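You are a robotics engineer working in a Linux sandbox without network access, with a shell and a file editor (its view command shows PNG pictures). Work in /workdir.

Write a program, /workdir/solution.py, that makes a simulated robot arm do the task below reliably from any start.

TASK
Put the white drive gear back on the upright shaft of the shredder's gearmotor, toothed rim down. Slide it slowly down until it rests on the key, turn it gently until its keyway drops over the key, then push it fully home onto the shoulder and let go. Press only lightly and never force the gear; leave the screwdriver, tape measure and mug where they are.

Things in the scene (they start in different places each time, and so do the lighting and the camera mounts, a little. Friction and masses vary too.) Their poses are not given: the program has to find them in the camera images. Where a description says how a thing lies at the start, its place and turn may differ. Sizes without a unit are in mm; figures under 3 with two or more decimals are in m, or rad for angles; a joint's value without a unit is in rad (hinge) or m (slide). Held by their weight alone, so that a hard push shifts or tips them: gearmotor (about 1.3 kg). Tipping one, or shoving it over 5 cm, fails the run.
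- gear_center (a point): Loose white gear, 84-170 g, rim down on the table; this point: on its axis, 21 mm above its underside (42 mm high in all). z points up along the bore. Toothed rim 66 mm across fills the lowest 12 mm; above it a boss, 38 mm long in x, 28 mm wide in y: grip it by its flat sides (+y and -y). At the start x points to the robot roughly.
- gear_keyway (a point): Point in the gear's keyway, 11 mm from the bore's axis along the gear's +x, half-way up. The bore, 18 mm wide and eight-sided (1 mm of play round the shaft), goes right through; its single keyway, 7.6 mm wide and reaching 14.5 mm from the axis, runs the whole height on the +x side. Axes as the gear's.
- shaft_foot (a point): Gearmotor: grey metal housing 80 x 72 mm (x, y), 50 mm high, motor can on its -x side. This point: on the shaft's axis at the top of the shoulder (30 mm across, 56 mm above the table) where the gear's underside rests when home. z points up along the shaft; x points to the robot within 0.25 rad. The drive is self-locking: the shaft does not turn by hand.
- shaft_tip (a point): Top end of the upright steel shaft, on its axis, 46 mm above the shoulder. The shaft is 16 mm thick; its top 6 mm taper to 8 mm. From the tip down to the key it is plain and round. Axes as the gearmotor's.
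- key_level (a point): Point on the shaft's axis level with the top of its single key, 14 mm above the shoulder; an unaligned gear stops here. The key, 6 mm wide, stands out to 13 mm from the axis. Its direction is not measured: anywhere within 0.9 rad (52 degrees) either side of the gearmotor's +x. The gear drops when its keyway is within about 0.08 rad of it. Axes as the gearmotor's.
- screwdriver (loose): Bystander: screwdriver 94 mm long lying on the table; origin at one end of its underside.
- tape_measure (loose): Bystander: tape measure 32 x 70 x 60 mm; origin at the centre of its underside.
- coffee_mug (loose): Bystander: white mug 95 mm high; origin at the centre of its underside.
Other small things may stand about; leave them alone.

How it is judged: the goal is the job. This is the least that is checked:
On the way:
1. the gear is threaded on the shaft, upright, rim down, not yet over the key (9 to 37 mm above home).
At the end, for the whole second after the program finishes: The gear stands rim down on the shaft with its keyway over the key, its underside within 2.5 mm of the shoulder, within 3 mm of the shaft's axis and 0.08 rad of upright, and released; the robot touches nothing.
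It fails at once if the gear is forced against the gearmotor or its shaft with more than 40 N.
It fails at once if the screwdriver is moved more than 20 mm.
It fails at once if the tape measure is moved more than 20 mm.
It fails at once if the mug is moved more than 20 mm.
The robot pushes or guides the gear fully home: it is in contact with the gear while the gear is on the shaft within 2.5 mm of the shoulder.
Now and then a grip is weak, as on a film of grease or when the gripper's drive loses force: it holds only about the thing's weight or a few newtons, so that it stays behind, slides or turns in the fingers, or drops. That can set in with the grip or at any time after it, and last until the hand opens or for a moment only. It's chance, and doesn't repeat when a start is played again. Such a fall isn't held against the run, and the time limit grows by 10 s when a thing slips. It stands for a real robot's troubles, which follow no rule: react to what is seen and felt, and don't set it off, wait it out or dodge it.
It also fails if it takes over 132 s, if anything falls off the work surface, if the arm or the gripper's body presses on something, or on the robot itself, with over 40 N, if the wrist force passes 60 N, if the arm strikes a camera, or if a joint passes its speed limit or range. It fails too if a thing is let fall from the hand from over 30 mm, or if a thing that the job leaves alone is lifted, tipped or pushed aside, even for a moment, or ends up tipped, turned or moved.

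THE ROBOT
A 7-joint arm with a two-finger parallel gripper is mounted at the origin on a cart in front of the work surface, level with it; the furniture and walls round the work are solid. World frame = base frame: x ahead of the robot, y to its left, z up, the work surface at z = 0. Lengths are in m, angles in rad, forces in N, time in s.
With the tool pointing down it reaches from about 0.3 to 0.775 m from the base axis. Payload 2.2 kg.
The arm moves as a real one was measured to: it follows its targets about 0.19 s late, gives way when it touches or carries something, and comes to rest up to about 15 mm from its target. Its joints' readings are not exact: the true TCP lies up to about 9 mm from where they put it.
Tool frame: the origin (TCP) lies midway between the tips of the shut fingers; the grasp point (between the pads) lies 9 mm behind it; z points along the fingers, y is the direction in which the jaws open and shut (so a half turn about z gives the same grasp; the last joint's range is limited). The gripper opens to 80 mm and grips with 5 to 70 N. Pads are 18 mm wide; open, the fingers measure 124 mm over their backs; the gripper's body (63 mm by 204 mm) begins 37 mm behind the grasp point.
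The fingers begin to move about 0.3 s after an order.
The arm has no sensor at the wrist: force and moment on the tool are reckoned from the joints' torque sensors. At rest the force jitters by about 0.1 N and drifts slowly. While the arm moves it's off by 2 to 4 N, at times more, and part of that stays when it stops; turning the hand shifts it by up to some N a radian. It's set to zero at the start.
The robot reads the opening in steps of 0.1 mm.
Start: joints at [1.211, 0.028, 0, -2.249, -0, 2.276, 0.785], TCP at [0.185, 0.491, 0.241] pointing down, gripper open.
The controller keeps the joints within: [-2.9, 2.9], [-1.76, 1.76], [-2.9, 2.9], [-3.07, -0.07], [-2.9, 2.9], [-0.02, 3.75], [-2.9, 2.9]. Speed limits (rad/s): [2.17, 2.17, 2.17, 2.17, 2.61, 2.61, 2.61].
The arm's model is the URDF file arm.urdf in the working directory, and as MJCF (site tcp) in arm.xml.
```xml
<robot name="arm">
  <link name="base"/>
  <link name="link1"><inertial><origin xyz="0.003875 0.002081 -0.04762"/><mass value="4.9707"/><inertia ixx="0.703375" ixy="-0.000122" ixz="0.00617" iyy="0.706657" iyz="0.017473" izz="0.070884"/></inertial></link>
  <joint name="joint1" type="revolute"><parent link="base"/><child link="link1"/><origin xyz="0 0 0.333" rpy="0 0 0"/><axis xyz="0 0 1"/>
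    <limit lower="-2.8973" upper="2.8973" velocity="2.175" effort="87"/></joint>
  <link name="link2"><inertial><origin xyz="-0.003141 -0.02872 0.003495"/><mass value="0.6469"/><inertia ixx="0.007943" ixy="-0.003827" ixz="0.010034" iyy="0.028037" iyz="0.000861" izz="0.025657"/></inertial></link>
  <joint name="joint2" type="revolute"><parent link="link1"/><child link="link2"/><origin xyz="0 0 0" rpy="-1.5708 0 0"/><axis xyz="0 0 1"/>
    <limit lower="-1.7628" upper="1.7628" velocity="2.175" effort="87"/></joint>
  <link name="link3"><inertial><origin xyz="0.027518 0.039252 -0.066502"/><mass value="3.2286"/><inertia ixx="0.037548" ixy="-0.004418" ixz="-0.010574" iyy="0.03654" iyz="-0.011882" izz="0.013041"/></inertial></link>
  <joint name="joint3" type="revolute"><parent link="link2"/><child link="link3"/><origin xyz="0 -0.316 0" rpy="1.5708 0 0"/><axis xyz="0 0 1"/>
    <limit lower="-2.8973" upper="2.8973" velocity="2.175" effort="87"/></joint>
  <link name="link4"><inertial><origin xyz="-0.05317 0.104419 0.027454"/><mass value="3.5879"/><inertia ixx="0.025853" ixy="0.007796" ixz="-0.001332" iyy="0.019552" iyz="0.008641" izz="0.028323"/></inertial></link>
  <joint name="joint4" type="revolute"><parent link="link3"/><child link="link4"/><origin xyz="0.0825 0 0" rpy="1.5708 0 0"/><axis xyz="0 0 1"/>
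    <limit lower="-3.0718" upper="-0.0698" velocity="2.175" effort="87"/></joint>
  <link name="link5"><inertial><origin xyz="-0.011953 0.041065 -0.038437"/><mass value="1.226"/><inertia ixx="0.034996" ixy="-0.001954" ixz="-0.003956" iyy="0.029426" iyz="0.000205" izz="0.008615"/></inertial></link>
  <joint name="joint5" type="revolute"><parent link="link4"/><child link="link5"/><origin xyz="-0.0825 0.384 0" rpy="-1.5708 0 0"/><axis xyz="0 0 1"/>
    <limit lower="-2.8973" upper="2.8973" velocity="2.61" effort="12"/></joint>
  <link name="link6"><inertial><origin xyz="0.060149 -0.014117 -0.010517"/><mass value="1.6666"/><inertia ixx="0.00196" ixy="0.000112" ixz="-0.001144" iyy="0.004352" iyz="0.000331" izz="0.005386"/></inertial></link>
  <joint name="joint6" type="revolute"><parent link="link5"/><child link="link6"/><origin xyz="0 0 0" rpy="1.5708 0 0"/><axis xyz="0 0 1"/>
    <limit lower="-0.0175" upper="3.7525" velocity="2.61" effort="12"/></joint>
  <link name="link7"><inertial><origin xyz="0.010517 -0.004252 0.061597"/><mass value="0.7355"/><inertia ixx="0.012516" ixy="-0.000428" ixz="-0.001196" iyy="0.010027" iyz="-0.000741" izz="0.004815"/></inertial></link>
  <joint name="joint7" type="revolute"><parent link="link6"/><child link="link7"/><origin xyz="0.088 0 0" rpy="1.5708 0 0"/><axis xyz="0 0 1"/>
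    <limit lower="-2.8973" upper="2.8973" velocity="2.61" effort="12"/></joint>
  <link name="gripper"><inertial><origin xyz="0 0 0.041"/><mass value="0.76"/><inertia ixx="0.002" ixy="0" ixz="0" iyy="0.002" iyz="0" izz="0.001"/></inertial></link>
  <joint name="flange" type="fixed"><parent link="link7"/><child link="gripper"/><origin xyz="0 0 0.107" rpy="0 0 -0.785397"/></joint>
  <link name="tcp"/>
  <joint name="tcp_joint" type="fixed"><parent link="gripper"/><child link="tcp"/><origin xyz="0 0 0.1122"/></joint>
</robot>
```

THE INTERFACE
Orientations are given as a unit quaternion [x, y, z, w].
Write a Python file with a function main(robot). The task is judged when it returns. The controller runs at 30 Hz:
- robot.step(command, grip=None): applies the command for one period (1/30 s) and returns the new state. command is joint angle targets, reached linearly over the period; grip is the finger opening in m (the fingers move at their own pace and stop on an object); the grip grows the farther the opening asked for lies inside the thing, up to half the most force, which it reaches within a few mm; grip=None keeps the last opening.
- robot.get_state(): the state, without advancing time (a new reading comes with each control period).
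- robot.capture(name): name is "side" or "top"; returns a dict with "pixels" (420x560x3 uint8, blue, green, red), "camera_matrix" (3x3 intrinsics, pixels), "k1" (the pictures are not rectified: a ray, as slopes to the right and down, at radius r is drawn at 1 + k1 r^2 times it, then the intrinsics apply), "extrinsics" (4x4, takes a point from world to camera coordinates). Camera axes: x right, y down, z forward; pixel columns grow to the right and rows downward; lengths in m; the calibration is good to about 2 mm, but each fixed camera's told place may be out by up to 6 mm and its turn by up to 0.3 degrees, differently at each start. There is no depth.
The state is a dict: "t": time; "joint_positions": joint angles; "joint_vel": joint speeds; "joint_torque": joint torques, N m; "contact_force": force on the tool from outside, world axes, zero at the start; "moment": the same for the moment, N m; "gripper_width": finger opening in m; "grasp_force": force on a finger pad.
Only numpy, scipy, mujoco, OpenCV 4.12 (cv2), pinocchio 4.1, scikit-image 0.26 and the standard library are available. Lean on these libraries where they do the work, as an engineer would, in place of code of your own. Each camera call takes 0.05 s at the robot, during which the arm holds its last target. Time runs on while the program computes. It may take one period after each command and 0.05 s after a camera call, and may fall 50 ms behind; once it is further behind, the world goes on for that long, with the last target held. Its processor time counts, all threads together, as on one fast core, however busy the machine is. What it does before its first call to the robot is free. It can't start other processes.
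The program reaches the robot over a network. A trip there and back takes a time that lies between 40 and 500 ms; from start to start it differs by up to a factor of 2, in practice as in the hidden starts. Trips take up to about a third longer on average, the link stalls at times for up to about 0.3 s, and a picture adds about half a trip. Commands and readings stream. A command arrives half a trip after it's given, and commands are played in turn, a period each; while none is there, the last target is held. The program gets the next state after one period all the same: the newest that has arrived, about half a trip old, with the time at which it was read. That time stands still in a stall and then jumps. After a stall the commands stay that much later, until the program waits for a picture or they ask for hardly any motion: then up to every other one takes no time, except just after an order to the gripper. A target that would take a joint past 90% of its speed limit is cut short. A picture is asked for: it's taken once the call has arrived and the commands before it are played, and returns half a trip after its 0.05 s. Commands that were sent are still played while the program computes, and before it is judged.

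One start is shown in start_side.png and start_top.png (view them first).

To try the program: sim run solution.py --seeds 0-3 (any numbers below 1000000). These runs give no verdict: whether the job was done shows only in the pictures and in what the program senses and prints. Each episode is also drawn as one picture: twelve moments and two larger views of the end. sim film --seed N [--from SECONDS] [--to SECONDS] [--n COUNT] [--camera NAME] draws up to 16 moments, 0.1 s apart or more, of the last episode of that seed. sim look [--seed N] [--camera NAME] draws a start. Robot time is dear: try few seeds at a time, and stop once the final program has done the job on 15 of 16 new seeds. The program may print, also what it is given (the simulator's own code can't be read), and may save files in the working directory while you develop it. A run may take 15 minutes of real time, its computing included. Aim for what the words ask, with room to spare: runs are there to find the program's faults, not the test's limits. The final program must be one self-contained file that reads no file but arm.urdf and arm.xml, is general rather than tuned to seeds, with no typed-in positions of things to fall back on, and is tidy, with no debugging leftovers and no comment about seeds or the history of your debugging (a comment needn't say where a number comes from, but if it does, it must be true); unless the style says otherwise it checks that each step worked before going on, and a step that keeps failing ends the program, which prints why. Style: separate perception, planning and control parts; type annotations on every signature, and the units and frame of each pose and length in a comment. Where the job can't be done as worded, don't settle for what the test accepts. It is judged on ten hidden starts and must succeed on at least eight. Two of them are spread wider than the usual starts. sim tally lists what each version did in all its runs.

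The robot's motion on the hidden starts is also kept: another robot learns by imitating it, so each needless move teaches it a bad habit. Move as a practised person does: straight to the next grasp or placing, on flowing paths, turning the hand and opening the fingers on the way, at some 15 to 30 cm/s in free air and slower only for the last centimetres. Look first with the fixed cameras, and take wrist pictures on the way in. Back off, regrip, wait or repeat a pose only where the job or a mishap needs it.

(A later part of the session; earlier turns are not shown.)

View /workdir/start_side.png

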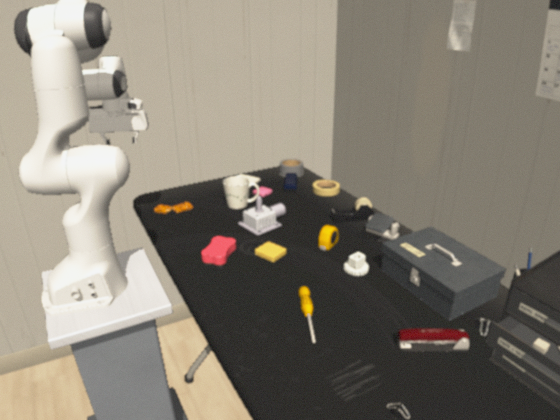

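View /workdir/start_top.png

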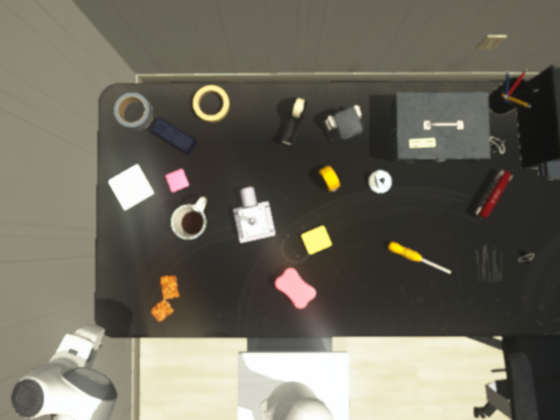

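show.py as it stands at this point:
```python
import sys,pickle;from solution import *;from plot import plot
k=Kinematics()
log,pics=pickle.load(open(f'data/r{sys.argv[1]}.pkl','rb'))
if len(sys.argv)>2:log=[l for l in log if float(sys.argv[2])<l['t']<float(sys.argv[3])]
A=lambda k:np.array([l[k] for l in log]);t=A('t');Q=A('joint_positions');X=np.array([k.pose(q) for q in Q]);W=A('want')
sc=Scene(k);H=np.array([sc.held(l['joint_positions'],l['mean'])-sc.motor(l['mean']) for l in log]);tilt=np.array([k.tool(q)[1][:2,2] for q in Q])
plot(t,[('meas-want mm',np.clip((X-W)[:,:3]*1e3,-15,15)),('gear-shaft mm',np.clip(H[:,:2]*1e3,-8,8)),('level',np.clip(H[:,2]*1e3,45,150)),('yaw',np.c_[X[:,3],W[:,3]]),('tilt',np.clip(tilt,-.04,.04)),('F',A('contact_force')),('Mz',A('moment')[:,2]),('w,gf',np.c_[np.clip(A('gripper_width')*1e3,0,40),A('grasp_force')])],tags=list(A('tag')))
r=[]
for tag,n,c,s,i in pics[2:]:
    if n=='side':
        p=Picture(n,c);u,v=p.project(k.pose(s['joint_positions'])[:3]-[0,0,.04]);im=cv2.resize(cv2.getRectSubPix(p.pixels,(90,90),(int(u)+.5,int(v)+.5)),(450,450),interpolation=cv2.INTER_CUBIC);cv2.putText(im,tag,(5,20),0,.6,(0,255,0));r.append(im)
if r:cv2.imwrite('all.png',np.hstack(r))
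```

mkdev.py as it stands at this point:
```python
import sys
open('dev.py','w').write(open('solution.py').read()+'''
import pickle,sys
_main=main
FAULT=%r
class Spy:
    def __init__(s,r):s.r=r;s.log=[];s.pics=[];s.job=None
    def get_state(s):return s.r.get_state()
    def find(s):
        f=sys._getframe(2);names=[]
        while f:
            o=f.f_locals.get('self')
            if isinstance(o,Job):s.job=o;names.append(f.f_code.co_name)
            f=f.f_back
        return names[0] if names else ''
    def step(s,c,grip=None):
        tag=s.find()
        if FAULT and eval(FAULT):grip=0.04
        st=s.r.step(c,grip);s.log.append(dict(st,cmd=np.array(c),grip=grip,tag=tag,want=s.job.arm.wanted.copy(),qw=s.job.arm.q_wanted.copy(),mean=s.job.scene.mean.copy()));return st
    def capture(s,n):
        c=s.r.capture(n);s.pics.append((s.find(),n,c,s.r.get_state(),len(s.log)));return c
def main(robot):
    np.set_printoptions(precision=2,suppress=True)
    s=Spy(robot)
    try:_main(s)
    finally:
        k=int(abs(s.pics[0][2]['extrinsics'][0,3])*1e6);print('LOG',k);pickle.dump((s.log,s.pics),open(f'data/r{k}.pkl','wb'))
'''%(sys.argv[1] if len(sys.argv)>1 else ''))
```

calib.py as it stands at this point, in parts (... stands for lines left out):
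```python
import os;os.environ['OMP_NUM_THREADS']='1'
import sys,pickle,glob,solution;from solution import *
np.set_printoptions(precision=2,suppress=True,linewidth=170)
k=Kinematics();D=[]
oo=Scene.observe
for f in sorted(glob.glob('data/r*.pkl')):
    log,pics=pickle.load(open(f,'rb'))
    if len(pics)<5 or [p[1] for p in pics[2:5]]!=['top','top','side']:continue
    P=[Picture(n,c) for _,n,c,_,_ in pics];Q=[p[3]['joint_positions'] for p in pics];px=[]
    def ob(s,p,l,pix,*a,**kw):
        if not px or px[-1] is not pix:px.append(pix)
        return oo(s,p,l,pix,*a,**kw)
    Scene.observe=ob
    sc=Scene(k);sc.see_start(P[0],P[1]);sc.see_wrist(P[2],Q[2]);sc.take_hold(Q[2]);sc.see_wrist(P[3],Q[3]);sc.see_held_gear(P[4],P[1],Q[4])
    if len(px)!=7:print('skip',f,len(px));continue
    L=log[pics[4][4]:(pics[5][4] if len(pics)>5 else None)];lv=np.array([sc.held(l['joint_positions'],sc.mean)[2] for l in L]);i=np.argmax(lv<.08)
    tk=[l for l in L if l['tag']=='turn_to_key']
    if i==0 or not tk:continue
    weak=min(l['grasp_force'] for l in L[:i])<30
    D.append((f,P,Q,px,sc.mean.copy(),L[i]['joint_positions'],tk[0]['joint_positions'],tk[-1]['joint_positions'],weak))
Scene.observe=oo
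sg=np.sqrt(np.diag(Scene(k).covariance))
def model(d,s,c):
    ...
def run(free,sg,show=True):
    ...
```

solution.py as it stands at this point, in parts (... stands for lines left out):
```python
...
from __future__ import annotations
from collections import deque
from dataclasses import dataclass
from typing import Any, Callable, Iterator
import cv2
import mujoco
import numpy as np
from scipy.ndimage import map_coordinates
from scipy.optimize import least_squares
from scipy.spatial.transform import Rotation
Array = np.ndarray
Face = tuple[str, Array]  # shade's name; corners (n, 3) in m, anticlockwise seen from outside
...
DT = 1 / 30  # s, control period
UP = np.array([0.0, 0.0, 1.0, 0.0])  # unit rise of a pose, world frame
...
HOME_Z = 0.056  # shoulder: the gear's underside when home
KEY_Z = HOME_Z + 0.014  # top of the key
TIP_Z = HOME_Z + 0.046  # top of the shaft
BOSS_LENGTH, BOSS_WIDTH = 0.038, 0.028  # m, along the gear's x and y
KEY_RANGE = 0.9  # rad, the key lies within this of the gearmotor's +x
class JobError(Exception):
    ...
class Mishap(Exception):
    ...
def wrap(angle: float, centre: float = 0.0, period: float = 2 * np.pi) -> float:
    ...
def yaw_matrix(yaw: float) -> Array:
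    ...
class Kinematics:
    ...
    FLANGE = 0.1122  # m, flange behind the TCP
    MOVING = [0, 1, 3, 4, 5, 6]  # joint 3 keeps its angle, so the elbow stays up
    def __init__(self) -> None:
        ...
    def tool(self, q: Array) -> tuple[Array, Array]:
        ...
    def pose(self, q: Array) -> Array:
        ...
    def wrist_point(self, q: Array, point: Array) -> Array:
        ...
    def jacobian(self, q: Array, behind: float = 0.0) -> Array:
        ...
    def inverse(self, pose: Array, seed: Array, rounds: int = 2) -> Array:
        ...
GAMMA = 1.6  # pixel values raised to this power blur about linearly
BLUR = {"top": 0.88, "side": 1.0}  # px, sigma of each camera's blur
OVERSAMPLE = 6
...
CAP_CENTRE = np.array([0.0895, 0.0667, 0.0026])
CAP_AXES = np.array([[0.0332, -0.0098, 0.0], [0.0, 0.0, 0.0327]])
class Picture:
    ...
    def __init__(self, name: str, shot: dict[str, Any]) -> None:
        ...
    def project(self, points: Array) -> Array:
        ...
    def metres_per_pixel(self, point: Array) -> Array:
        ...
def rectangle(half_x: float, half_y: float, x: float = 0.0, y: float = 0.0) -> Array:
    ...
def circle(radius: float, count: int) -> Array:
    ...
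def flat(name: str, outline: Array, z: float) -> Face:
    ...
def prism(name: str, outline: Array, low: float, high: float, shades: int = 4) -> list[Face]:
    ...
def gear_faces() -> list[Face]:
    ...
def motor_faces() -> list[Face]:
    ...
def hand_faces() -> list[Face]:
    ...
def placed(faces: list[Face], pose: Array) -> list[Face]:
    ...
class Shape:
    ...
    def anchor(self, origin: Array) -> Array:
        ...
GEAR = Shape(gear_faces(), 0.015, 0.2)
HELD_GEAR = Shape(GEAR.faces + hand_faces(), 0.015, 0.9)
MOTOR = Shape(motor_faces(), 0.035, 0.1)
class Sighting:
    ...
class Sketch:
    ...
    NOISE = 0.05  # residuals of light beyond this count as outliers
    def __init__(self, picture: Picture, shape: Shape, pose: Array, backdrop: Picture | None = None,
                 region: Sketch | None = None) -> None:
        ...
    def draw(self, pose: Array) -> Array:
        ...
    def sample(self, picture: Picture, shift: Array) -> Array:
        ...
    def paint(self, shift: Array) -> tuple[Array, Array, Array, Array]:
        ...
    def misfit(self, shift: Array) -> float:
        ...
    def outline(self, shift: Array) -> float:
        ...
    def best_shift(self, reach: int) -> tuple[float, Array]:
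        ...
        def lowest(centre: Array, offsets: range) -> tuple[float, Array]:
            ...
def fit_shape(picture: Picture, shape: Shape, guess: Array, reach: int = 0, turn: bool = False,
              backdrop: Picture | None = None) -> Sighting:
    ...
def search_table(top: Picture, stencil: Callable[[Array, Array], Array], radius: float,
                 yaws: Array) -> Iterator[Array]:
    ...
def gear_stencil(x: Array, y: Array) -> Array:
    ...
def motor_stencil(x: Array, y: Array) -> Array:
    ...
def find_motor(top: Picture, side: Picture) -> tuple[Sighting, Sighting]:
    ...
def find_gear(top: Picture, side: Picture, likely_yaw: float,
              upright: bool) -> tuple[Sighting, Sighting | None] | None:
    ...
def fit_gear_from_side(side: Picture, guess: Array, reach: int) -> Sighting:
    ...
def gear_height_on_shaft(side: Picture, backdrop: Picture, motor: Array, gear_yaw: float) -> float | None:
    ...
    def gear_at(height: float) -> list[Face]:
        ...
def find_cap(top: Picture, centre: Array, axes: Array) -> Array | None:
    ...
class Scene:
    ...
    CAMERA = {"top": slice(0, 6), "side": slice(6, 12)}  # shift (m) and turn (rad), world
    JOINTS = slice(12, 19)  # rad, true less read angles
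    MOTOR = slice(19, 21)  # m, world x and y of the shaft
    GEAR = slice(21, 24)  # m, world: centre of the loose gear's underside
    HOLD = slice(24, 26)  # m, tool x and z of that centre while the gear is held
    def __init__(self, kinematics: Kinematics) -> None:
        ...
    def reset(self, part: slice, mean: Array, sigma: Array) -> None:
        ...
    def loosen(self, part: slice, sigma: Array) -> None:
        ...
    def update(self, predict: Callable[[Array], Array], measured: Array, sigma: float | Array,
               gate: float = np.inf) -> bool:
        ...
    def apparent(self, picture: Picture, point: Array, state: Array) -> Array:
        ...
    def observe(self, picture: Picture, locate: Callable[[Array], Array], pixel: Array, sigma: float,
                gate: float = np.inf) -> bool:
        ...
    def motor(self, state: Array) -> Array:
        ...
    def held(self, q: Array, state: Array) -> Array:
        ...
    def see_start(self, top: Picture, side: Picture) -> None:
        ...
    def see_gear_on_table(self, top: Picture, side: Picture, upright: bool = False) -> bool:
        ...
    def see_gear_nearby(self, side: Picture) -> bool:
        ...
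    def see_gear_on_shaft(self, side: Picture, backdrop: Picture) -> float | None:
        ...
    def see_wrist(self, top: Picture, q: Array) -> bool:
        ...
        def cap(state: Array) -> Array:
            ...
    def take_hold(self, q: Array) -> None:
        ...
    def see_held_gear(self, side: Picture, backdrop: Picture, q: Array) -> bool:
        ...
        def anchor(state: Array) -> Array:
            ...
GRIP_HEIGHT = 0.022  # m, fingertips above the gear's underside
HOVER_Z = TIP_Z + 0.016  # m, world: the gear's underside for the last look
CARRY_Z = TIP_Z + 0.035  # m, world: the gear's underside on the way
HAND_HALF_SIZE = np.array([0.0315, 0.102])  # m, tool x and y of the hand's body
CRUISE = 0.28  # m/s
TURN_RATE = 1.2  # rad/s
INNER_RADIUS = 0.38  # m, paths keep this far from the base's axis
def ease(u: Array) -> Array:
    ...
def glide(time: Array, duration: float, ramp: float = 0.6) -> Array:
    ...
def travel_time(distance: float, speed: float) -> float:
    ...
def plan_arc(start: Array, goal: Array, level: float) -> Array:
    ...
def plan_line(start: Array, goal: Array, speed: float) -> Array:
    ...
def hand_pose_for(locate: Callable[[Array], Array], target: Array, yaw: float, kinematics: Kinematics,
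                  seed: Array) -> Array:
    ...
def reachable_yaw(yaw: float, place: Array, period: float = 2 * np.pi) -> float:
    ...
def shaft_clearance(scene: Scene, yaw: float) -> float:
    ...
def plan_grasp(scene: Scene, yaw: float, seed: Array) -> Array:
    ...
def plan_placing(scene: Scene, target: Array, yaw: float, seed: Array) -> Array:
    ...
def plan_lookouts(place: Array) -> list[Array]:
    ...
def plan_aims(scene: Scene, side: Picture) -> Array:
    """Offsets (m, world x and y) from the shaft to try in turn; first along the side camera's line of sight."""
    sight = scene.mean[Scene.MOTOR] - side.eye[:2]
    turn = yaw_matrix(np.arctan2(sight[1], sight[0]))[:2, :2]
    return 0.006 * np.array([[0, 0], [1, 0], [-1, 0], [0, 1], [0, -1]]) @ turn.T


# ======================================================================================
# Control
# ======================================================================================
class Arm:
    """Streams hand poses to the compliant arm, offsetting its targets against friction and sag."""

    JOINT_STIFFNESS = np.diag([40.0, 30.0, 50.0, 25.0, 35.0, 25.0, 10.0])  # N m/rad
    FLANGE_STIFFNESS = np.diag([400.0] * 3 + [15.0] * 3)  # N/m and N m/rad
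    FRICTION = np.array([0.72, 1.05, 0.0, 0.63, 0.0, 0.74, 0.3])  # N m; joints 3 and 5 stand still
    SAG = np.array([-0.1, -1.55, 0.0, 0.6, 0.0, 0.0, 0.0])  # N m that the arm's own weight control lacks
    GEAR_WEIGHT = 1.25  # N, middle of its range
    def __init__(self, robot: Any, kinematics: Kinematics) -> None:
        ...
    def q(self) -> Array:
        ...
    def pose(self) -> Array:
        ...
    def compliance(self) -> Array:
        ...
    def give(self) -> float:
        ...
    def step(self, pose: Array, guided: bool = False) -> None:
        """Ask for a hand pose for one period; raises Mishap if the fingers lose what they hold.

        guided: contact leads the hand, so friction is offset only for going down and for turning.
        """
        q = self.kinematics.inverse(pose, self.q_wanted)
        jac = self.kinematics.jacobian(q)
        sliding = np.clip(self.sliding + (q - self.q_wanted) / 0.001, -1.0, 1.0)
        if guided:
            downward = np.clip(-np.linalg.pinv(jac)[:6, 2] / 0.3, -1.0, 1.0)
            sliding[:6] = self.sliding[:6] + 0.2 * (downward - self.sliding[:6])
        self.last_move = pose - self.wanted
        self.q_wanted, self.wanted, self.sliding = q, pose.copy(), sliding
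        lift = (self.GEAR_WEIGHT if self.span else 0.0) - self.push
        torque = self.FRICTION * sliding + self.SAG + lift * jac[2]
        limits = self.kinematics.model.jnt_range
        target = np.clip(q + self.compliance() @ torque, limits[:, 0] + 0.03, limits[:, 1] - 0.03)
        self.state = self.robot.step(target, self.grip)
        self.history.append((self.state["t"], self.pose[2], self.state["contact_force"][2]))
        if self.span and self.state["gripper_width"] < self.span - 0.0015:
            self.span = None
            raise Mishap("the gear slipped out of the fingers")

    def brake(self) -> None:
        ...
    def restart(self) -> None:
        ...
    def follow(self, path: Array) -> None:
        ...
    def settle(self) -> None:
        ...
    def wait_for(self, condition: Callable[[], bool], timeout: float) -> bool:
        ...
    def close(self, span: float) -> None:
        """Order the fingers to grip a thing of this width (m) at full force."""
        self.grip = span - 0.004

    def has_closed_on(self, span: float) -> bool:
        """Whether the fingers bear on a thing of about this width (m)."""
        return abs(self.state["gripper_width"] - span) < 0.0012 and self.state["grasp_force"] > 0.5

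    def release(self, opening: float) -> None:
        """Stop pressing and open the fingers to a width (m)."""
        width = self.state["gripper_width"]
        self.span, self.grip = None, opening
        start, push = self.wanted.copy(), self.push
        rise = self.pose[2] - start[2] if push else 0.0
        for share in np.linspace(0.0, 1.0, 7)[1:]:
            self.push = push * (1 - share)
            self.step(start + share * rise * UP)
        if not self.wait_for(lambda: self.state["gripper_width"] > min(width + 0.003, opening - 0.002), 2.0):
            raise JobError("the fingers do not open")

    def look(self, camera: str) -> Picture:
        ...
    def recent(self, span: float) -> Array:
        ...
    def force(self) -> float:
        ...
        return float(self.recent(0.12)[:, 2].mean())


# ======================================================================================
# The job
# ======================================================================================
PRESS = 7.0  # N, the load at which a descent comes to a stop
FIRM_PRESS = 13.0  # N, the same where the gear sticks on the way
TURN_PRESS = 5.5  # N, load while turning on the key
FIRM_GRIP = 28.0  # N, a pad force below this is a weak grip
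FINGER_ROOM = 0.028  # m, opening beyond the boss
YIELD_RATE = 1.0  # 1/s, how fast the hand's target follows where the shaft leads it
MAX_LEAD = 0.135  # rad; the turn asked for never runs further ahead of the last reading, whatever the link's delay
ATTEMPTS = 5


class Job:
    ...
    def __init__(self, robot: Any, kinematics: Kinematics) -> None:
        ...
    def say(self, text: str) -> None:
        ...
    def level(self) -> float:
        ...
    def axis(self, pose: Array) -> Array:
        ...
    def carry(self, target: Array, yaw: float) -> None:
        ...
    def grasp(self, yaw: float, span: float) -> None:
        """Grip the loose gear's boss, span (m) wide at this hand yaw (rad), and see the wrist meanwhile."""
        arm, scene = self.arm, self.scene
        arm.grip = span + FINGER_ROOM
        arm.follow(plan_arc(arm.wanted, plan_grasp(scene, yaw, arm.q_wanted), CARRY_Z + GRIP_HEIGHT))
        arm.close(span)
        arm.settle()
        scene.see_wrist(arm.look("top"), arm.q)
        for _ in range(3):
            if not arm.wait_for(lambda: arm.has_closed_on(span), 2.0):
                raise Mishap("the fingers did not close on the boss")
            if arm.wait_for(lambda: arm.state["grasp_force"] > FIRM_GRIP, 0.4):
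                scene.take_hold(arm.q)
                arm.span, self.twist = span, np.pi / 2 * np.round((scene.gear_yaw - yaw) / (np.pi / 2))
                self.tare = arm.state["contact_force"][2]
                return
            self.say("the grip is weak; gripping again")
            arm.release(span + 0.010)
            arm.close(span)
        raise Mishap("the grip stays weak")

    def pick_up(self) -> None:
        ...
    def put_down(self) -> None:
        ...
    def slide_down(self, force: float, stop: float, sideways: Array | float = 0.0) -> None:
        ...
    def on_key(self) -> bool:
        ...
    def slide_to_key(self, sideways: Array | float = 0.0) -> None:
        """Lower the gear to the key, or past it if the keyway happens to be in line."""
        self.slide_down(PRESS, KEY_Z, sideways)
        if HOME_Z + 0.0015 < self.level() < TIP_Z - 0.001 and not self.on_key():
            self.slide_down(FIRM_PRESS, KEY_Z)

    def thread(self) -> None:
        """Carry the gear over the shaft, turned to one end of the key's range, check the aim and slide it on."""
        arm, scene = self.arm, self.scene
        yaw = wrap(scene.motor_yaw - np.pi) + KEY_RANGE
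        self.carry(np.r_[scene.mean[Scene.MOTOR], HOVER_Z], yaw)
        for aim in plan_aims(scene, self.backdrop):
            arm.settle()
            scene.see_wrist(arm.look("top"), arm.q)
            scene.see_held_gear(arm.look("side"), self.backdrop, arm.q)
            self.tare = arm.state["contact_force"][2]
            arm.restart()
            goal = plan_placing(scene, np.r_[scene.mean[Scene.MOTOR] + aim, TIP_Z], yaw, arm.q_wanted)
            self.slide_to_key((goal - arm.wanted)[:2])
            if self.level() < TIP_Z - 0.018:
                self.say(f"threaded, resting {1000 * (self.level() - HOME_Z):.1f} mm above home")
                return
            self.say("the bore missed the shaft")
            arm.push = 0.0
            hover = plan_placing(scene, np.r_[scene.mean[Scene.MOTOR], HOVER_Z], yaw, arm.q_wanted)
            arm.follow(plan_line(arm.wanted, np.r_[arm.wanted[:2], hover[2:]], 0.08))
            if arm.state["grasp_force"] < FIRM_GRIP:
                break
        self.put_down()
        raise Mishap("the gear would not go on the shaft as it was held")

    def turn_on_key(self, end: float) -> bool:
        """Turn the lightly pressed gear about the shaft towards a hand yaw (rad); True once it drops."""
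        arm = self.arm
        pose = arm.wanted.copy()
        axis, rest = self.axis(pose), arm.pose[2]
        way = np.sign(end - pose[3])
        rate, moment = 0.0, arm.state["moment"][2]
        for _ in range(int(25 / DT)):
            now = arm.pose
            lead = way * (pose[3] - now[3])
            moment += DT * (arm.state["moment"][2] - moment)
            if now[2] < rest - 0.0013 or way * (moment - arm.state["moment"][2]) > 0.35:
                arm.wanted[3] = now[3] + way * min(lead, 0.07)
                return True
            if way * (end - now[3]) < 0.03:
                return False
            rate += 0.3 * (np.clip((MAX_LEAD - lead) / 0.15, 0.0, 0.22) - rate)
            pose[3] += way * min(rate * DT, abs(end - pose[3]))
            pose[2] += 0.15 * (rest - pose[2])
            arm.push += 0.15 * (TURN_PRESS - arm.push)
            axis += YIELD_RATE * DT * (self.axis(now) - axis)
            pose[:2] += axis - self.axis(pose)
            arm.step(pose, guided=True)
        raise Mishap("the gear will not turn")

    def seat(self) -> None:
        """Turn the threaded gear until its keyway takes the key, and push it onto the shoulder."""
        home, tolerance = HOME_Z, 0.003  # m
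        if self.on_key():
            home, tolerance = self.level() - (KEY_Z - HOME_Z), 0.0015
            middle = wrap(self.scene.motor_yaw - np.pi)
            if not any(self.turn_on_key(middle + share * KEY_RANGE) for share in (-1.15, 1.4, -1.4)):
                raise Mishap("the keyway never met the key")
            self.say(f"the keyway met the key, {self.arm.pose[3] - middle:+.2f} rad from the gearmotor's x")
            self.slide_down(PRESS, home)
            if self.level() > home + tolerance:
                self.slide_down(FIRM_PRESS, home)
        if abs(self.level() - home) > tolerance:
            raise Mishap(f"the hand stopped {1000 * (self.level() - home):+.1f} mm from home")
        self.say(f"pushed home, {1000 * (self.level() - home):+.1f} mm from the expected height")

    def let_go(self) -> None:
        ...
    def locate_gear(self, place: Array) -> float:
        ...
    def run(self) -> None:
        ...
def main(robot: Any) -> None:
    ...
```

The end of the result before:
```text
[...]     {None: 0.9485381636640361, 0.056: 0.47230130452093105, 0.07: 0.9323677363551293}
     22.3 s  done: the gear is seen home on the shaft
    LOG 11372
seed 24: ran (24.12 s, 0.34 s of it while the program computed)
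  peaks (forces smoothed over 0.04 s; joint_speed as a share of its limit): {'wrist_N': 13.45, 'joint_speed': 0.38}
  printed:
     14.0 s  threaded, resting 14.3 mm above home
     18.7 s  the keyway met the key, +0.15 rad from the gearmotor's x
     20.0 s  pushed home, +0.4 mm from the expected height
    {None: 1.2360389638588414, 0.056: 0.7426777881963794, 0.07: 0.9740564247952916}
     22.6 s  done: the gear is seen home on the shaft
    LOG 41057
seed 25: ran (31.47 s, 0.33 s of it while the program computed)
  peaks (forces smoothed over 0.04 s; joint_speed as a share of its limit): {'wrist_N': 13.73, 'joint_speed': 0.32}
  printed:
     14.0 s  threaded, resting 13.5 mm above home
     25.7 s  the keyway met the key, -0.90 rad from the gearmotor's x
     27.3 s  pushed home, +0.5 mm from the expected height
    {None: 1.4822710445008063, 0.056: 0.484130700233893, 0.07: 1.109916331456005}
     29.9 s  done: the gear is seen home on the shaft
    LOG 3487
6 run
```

```bash
cd /workdir; python show.py 19642 8 40; cp plot.png p1.png; cp all.png s1.png; python show.py 3487 4 40; python calib.py | grep -v '^  '; python calib.py | sed -n 1,11p
```

View /workdir/p1.png

View /workdir/plot.png

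View /workdir/s1.png

```text
[] [0. 0. 0. 0. 0. 0. 0. 0. 0.] sd [] nll 575.3 rms [0.52 0.52 1.72 1.91 0.6 ]
[0, 1, 2] [0.12 0.   0.16 0.   0.   0.   0.   0.   0.  ] sd [0.92 2.64 0.6 ] nll 575.2 rms [0.48 0.63 1.67 1.98 0.6 ]
[0, 1, 2, 7, 8] [ 0.06 -0.11  0.05  0.    0.    0.    0.   -0.58  1.5 ] sd [0.93 2.65 0.6  0.74 0.68] nll 569.5 rms [0.52 0.32 1.71 1.89 0.61]
[0, 1, 2, 3, 4, 5, 6, 7, 8] [-0.25  0.59  0.04 -0.64 -0.05 -0.41 -1.66 -0.91  0.61] sd [0.98 2.75 0.86 0.71 0.9  0.99 0.82 1.   0.82] nll 563.0 rms [0.29 0.52 1.41 1.95 0.63]
campos 0.6 [0, 1, 2] [-0.2   0.93  0.05  0.    0.    0.    0.    0.    0.  ] sd [0.81 2.31 0.57] nll 572.8 rms [0.42 0.59 1.67 1.95 0.61]
campos 1.6 [0, 1, 2] [ 0.56 -1.1   0.27  0.    0.    0.    0.    0.    0.  ] sd [1.05 3.09 0.64] nll 582.8 rms [0.57 0.78 1.68 1.97 0.6 ]
camrot 0.6 [0, 1, 2] [0.   0.27 0.39 0.   0.   0.   0.   0.   0.  ] sd [0.89 2.58 0.58] nll 576.0 rms [0.44 0.57 1.57 2.17 0.53]
camrot 1.6 [0, 1, 2] [ 0.25 -0.3  -0.04  0.    0.    0.    0.    0.    0.  ] sd [0.95 2.72 0.62] nll 580.9 rms [0.52 0.85 1.76 1.83 0.67]
j 0.6 [0, 1, 2] [ 0.74 -2.19  0.13  0.    0.    0.    0.    0.    0.  ] sd [0.82 2.4  0.54] nll 574.8 rms [0.54 0.66 1.76 1.99 0.76]
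j 1.6 [0, 1, 2] [-0.52  2.23  0.17  0.    0.    0.    0.    0.    0.  ] sd [1.05 2.9  0.71] nll 579.2 rms [0.5  0.72 1.55 1.93 0.4 ]
   data/r29607.pkl [-0.37  0.28  1.7   1.02 -0.84] [ 0.45 -0.11 -0.42 -1.12  0.03 -0.17 -0.01 -0.08  0.14  0.13 -0.32  0.04  0.39  1.19]
   data/r30958.pkl [ 0.33  0.26  2.31  3.78 -0.47] [ 0.53 -0.25 -0.61 -1.15 -0.32  0.12  0.53  0.8  -0.04 -0.11 -0.02  0.1   0.06  0.21]
   data/r33488.pkl [ 0.67  0.74  1.26  1.5  -0.04] [ 0.2   0.3   0.28 -1.11  0.12 -0.25 -0.48 -0.18  0.2  -0.2  -0.4   0.07  0.52  1.4 ]
   data/r36076.pkl [ 0.72  0.31 -1.19 -0.67  0.95] [ 0.21  0.   -0.15 -0.6  -0.1  -0.06 -0.23  0.56  0.22 -0.56 -0.18  0.67  0.72 -0.14]
   data/r41138.pkl [ 0.34  0.74  1.9   0.43 -0.  ] [ 0.32 -0.09 -0.33 -0.79 -0.19 -0.01  0.21  0.47  0.19 -0.2  -0.12  0.35  0.33  0.63]
[] [0. 0. 0. 0. 0. 0. 0. 0. 0.] sd [] nll 575.3 rms [0.52 0.52 1.72 1.91 0.6 ]
   data/r29607.pkl [-0.42  0.4   1.65  1.15 -0.85] [ 0.44 -0.09 -0.39 -1.13  0.02 -0.16  0.02 -0.07  0.17  0.11 -0.33  0.01  0.33  1.18]
   data/r30958.pkl [ 0.27  0.37  2.25  3.9  -0.47] [ 0.52 -0.23 -0.59 -1.15 -0.33  0.13  0.56  0.81  0.   -0.12 -0.03  0.08 -0.    0.19]
   data/r33488.pkl [ 0.56  0.8   1.14  1.57 -0.05] [ 0.2   0.32  0.32 -1.12  0.1  -0.25 -0.46 -0.17  0.23 -0.2  -0.4   0.05  0.45  1.4 ]
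   data/r36076.pkl [ 0.71  0.5  -1.18 -0.52  0.93] [ 0.2   0.02 -0.12 -0.59 -0.11 -0.06 -0.2   0.58  0.25 -0.54 -0.18  0.64  0.67 -0.17]
   data/r41138.pkl [ 0.29  0.88  1.86  0.53 -0.  ] [ 0.31 -0.07 -0.3  -0.79 -0.2  -0.01  0.23  0.48  0.21 -0.19 -0.12  0.32  0.27  0.61]
```

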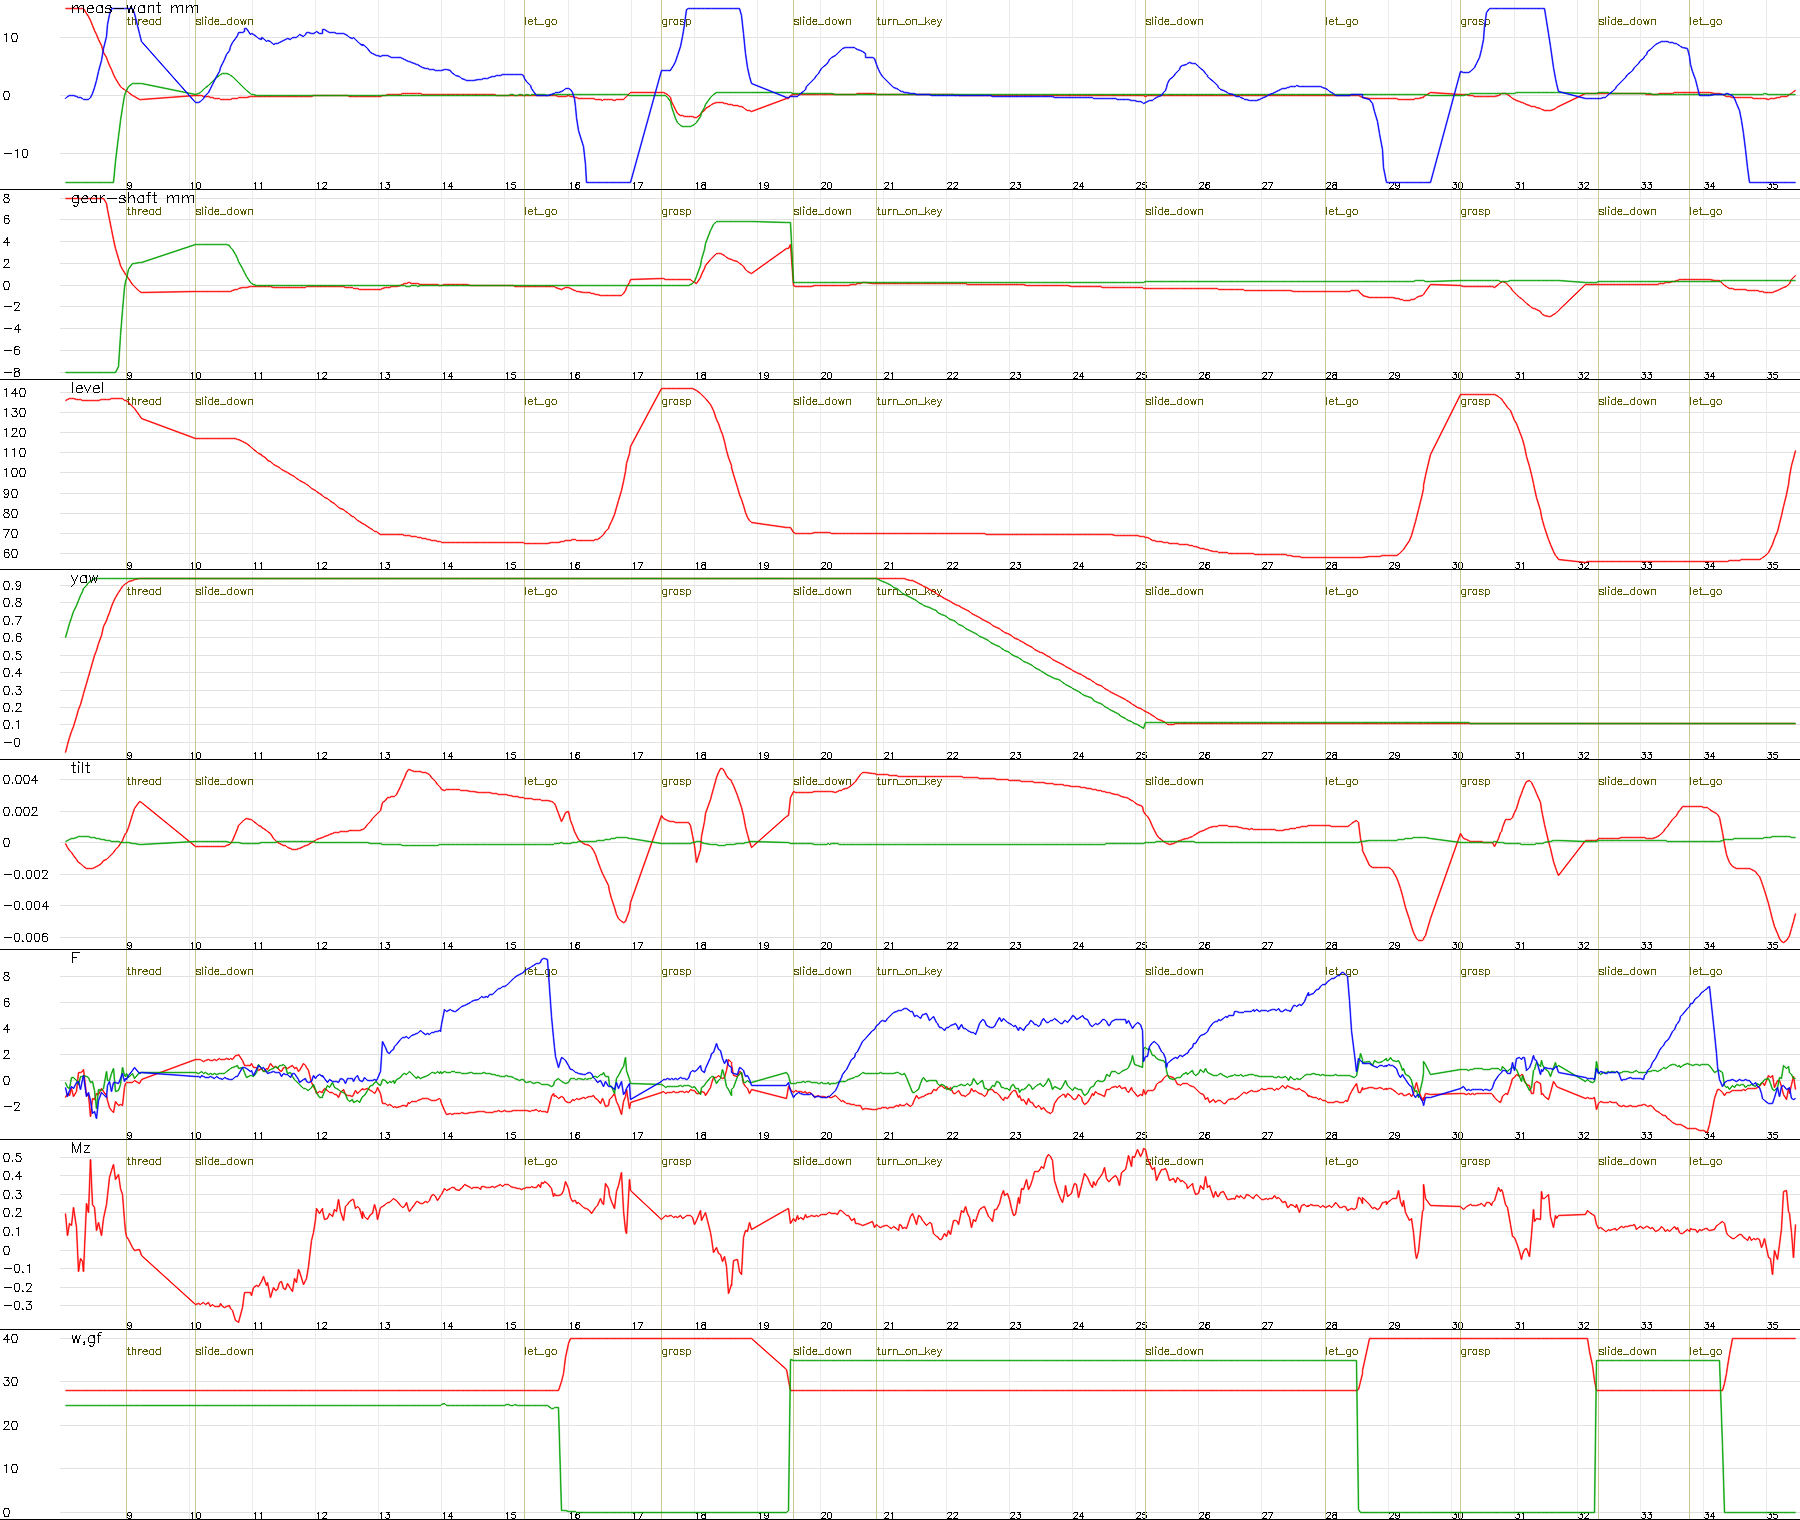

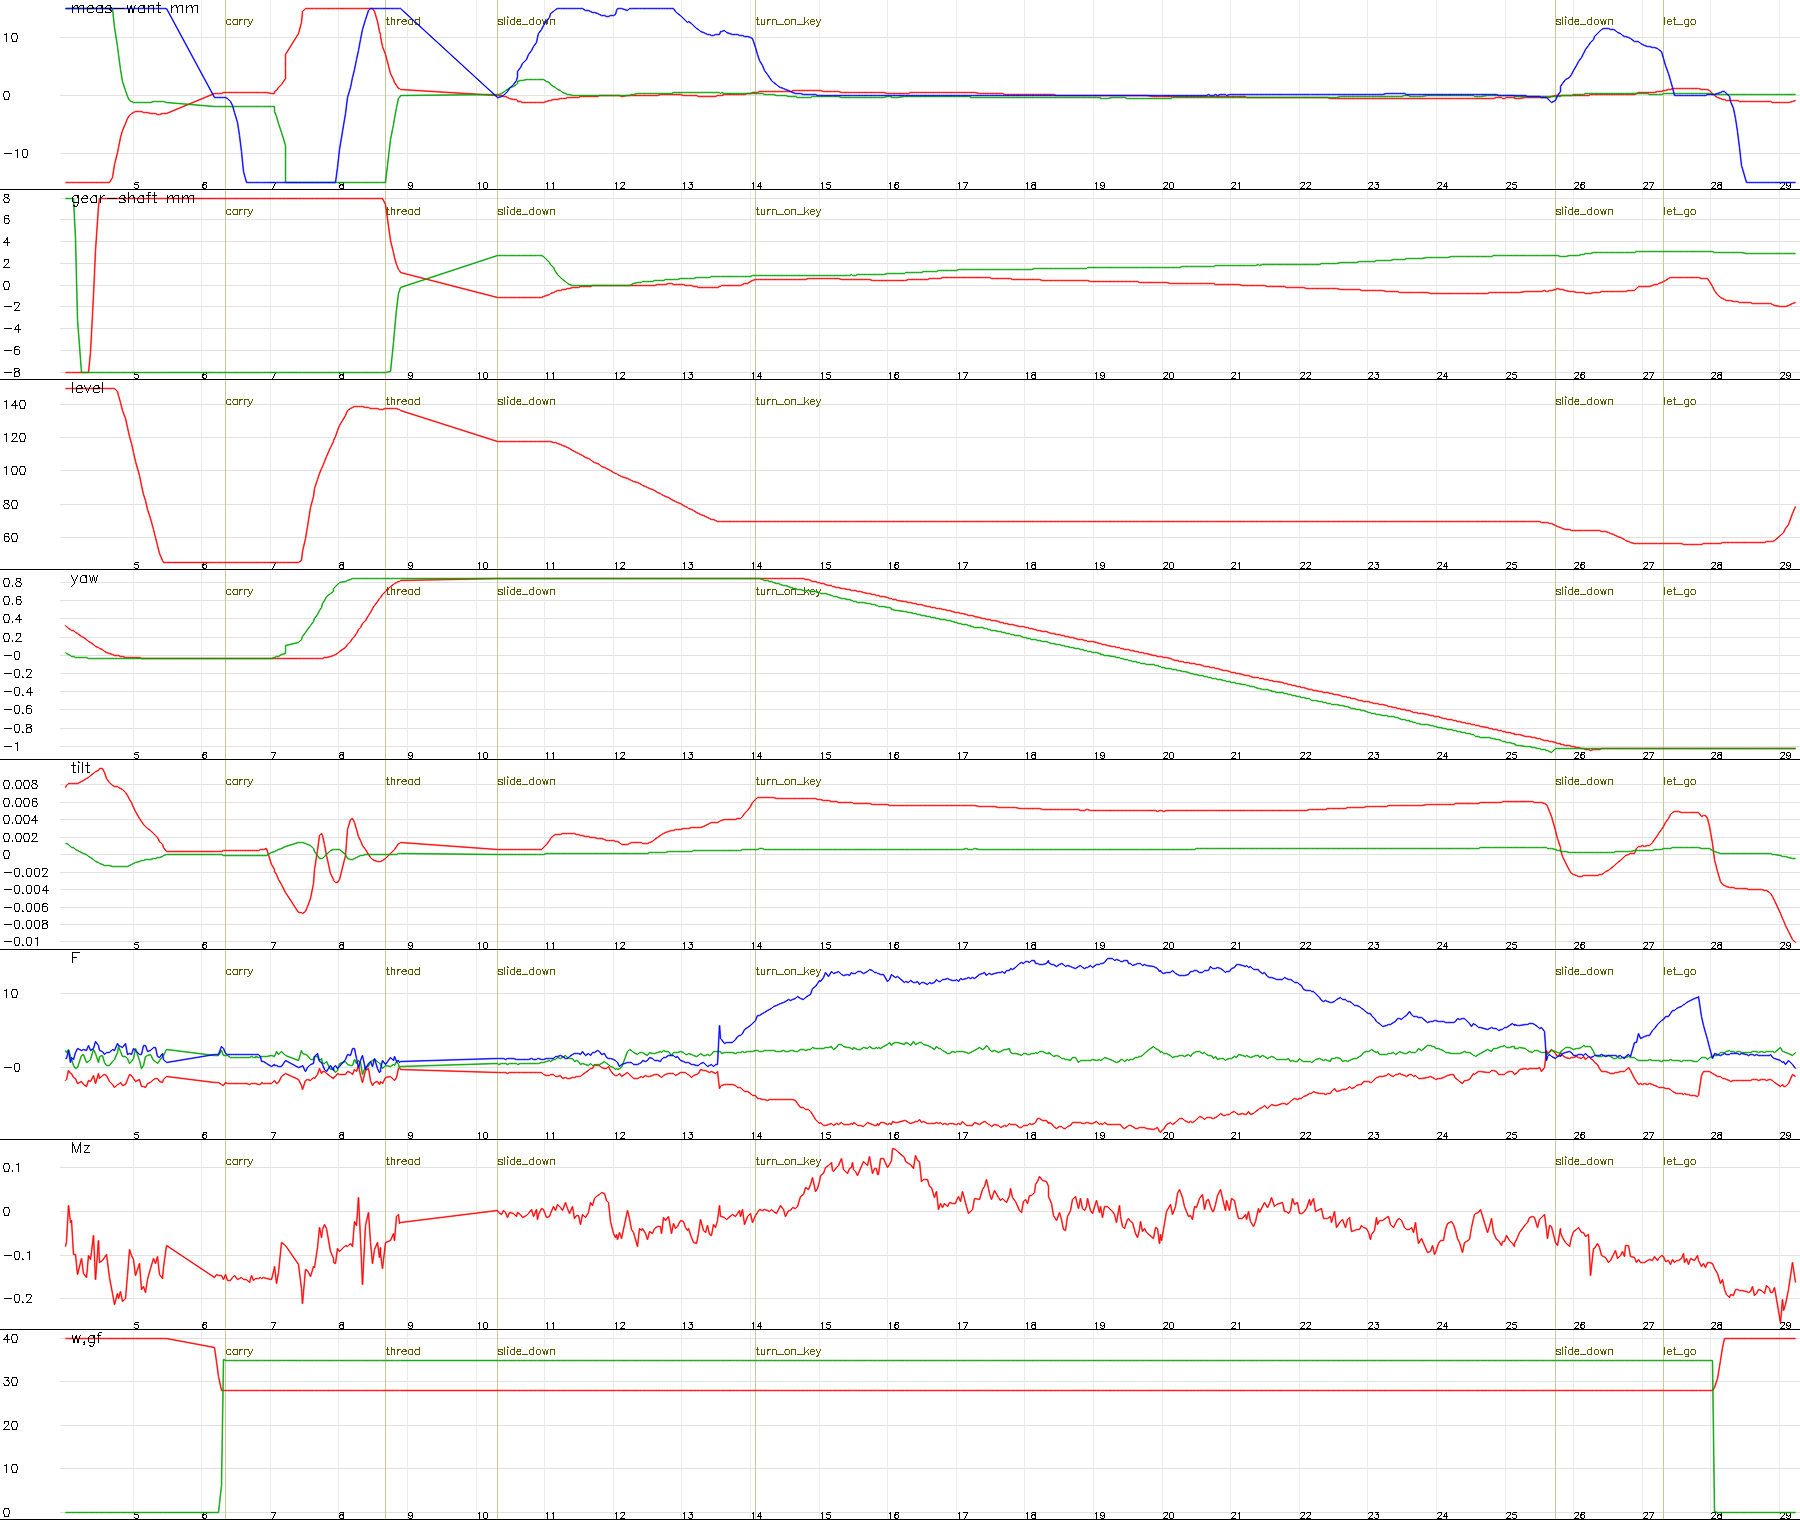

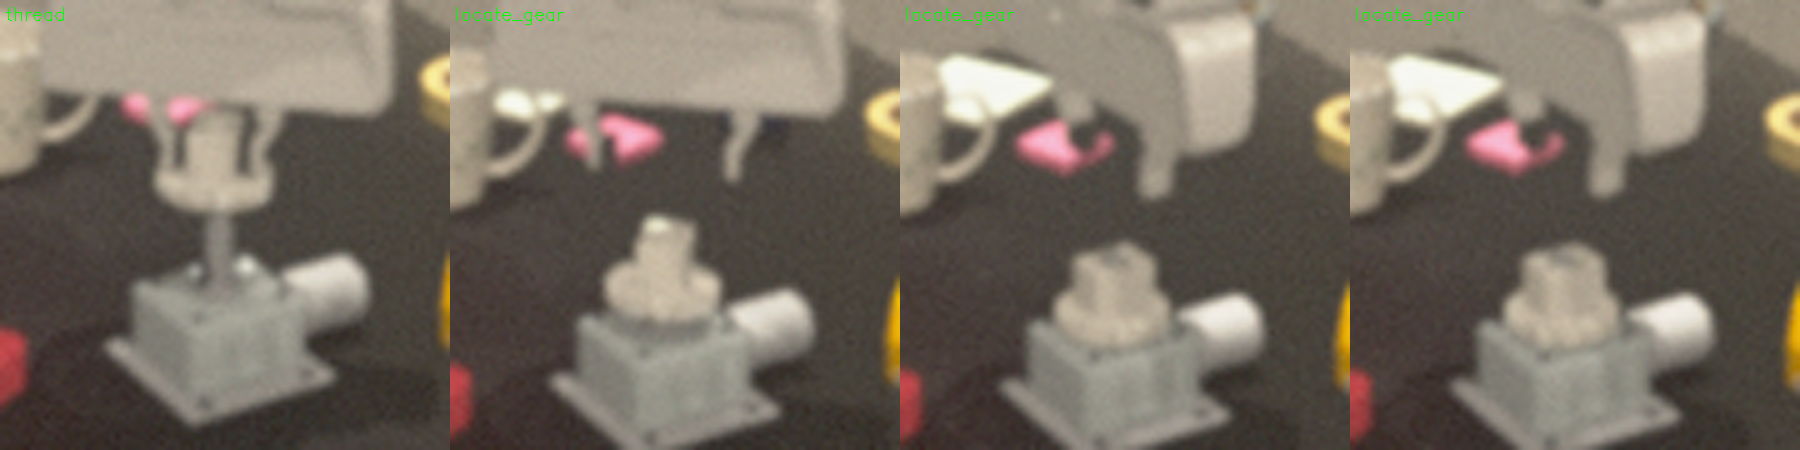

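```bash
cd /workdir; sed -i "s/turn_to_key'\]/turn_on_key' or l['tag']=='turn_to_key']/" calib.py; python calib.py | grep -v '^  '; python calib.py | sed -n 1,11p | cut -c1-60; python - <<'E'
import pickle,glob
for f in glob.glob('data/r*.pkl'):
    l,p=pickle.load(open(f,'rb'));print(f,(l[p[4][4]+2]['mean'][24:]*1e3).round(1))
s=open('solution.py').read()
def rep(a,b):
    global s
    assert s.count(a)==1,(s.count(a),a)
    s=s.replace(a,b)
rep('FIRM_PRESS = 13.0','FIRM_PRESS = 18.0')
rep('[2]) > 0.35:','[2]) > 0.6:')
rep('''TIP_Z - 0.001 and not self.on_key():''','''TIP_Z - 0.001 and not self.on_key() and self.arm.grips_firmly():''')
rep('''if self.level() > home + tolerance:''','''if self.level() > home + tolerance and self.arm.grips_firmly():''')
rep('''arm.wait_for(lambda: arm.state["grasp_force"] > FIRM_GRIP, 0.4)''','''arm.wait_for(arm.grips_firmly, 0.4)''')
rep('''if arm.state["grasp_force"] < FIRM_GRIP:''','''if not arm.grips_firmly():''')
rep('''FIRM_GRIP = 28.0  # N, a pad force below this is a weak grip
''','')
rep('''    GEAR_WEIGHT''','''    FIRM_GRIP = 30.0  # N, a pad force below this is a weak grip
    GEAR_WEIGHT''')
rep('''    def release(''','''    def grips_firmly(self) -> bool:
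        """Whether the pads press with their full force."""
        return self.state["grasp_force"] > self.FIRM_GRIP

    def release(''')
open('solution.py','w').write(s)
E
cat > fault.sh <<'E'
# $1 = condition that starts a 0.3 s opening of the fingers, $2 = seeds
python mkdev.py "(s.__dict__.setdefault('f',len(s.log)) if (tag=='carry' and ($1)) else s.__dict__.get('f',-99))>len(s.log)-7"; sed -i 's/grip=0.04$/grip=0.029/' dev.py; sim run dev.py --seeds $2
E
sh fault.sh "True" 26; sh fault.sh "np.linalg.norm(s.job.arm.wanted[:2]-s.job.scene.mean[19:21])<0.22 and s.job.arm.wanted[2]>.08" 24;  sh fault.sh "s.job.arm.wanted[2]>.035" 23
```

```text
[] [0. 0. 0. 0. 0. 0. 0. 0. 0.] sd [] nll 1158.3 rms [0.66 0.61 1.43 1.87 0.54]
[0, 1, 2] [ 0.24 -0.26  0.06  0.    0.    0.    0.    0.    0.  ] sd [0.62 1.92 0.42] nll 1158.1 rms [0.64 0.68 1.42 1.84 0.54]
[0, 1, 2, 7, 8] [ 0.15 -0.37 -0.05  0.    0.    0.    0.   -0.63  1.69] sd [0.63 1.93 0.42 0.53 0.49] nll 1145.1 rms [0.65 0.56 1.44 1.78 0.56]
[0, 1, 2, 3, 4, 5, 6, 7, 8] [-0.2   0.72 -0.27 -0.54  0.32 -0.63 -1.56 -1.15  0.8 ] sd [0.68 2.01 0.68 0.54 0.73 0.8  0.65 0.8  0.64] nll 1133.4 rms [0.51 0.68 1.32 1.89 0.58]
campos 0.6 [0, 1, 2] [-0.22  1.21 -0.02  0.    0.    0.    0.    0.    0.  ] sd [0.55 1.69 0.4 ] nll 1157.9 rms [0.59 0.65 1.41 1.83 0.54]
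campos 1.6 [0, 1, 2] [ 0.88 -2.11  0.14  0.    0.    0.    0.    0.    0.  ] sd [0.71 2.25 0.44] nll 1168.7 rms [0.72 0.86 1.46 1.82 0.55]
camrot 0.6 [0, 1, 2] [0.11 0.12 0.29 0.   0.   0.   0.   0.   0.  ] sd [0.61 1.87 0.4 ] nll 1164.2 rms [0.65 0.62 1.35 2.   0.5 ]
camrot 1.6 [0, 1, 2] [ 0.4  -0.69 -0.15  0.    0.    0.    0.    0.    0.  ] sd [0.64 1.98 0.43] nll 1165.4 rms [0.64 0.91 1.49 1.76 0.59]
j 0.6 [0, 1, 2] [ 0.89 -2.55  0.04  0.    0.    0.    0.    0.    0.  ] sd [0.55 1.72 0.38] nll 1155.3 rms [0.71 0.7  1.5  1.87 0.65]
j 1.6 [0, 1, 2] [-0.5   2.29  0.04  0.    0.    0.    0.    0.    0.  ] sd [0.72 2.15 0.49] nll 1166.8 rms [0.59 0.78 1.34 1.75 0.4 ]
   data/r11372.pkl [ 0.57 -0.79  0.76 -0.98 -0.48] [-0.1   0
   data/r11643.pkl [1.54 0.57 1.69 1.79 0.46] [ 0.53  0.02 -
   data/r29607.pkl [-0.37  0.28  1.7   1.02 -0.84] [ 0.45 -0
   data/r30958.pkl [ 0.33  0.26  2.31  3.78 -0.47] [ 0.53 -0
   data/r3251.pkl [ 0.17 -0.4   0.17 -0.59 -0.67] [ 0.51 -0.
   data/r33488.pkl [ 0.67  0.74  1.26  1.5  -0.04] [ 0.2   0
   data/r3487.pkl [ 0.05  0.86 -0.48  2.67 -0.49] [ 0.5  -0.
   data/r36076.pkl [ 0.72  0.31 -1.19 -0.67  0.95] [ 0.21  0
   data/r41057.pkl [-0.49  0.73 -1.41  2.24  0.  ] [ 0.47  0
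   data/r41138.pkl [ 0.34  0.74  1.9   0.43 -0.  ] [ 0.32 -0
[] [0. 0. 0. 0. 0. 0. 0. 0. 0.] sd [] nll 1158.3 rms [0.66 0
data/r19642.pkl [ 6.6 18.7]
data/r29607.pkl [ 6.3 16.4]
data/r41057.pkl [ 5.6 20.5]
data/r3487.pkl [ 5.6 19.6]
data/r41138.pkl [-2.1 20. ]
data/r33488.pkl [ 6.2 22.2]
data/r36076.pkl [-1.7 21.9]
data/r11643.pkl [ 0.8 20.7]
data/r11372.pkl [ 6.2 19.8]
data/r30958.pkl [ 2.3 21. ]
data/r3251.pkl [ 3.6 20.1]
seed 26: ran (20.13 s, 0.33 s of it while the program computed)
  peaks (forces smoothed over 0.04 s; joint_speed as a share of its limit): {'wrist_N': 7.9, 'joint_speed': 0.37}
  printed:
     12.7 s  threaded, resting 15.3 mm above home
     14.7 s  the keyway met the key, +0.60 rad from the gearmotor's x
     16.5 s  pushed home, +0.4 mm from the expected height
    {None: 0.8819087423818508, 0.056: 0.21056949693925625, 0.07: 0.6506731847456876}
     18.6 s  done: the gear is seen home on the shaft
    LOG 25075
seed 26 drawn, picture: /workdir/pics/film_17_26.png
1 run
seed 24: ran (17.15 s, 0.84 s of it while the program computed)
  peaks (forces smoothed over 0.04 s; joint_speed as a share of its limit): {'wrist_N': 2.5, 'joint_speed': 0.38}
  printed:
      8.4 s  the gear slipped out of the fingers
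    Stopped: the gear is not standing rim down anywhere in view
    LOG 41057
seed 24 drawn, picture: /workdir/pics/film_18_24.png
1 run
seed 23: ran (28.07 s, 0.3 s of it while the program computed)
  peaks (forces smoothed over 0.04 s; joint_speed as a share of its limit): {'wrist_N': 6.19, 'joint_speed': 0.34}
  printed:
      7.5 s  the gear slipped out of the fingers
      9.0 s  the gear is on the table, 0 mm up
     19.7 s  threaded, resting 13.5 mm above home
     22.9 s  the keyway met the key, +0.32 rad from the gearmotor's x
     24.5 s  pushed home, +0.3 mm from the expected height
    {None: 0.9685682105306405, 0.056: 0.5131778244680913, 0.07: 0.9593660463185976}
     26.6 s  done: the gear is seen home on the shaft
    LOG 11372
seed 23 drawn, picture: /workdir/pics/film_19_23.png
1 run
```

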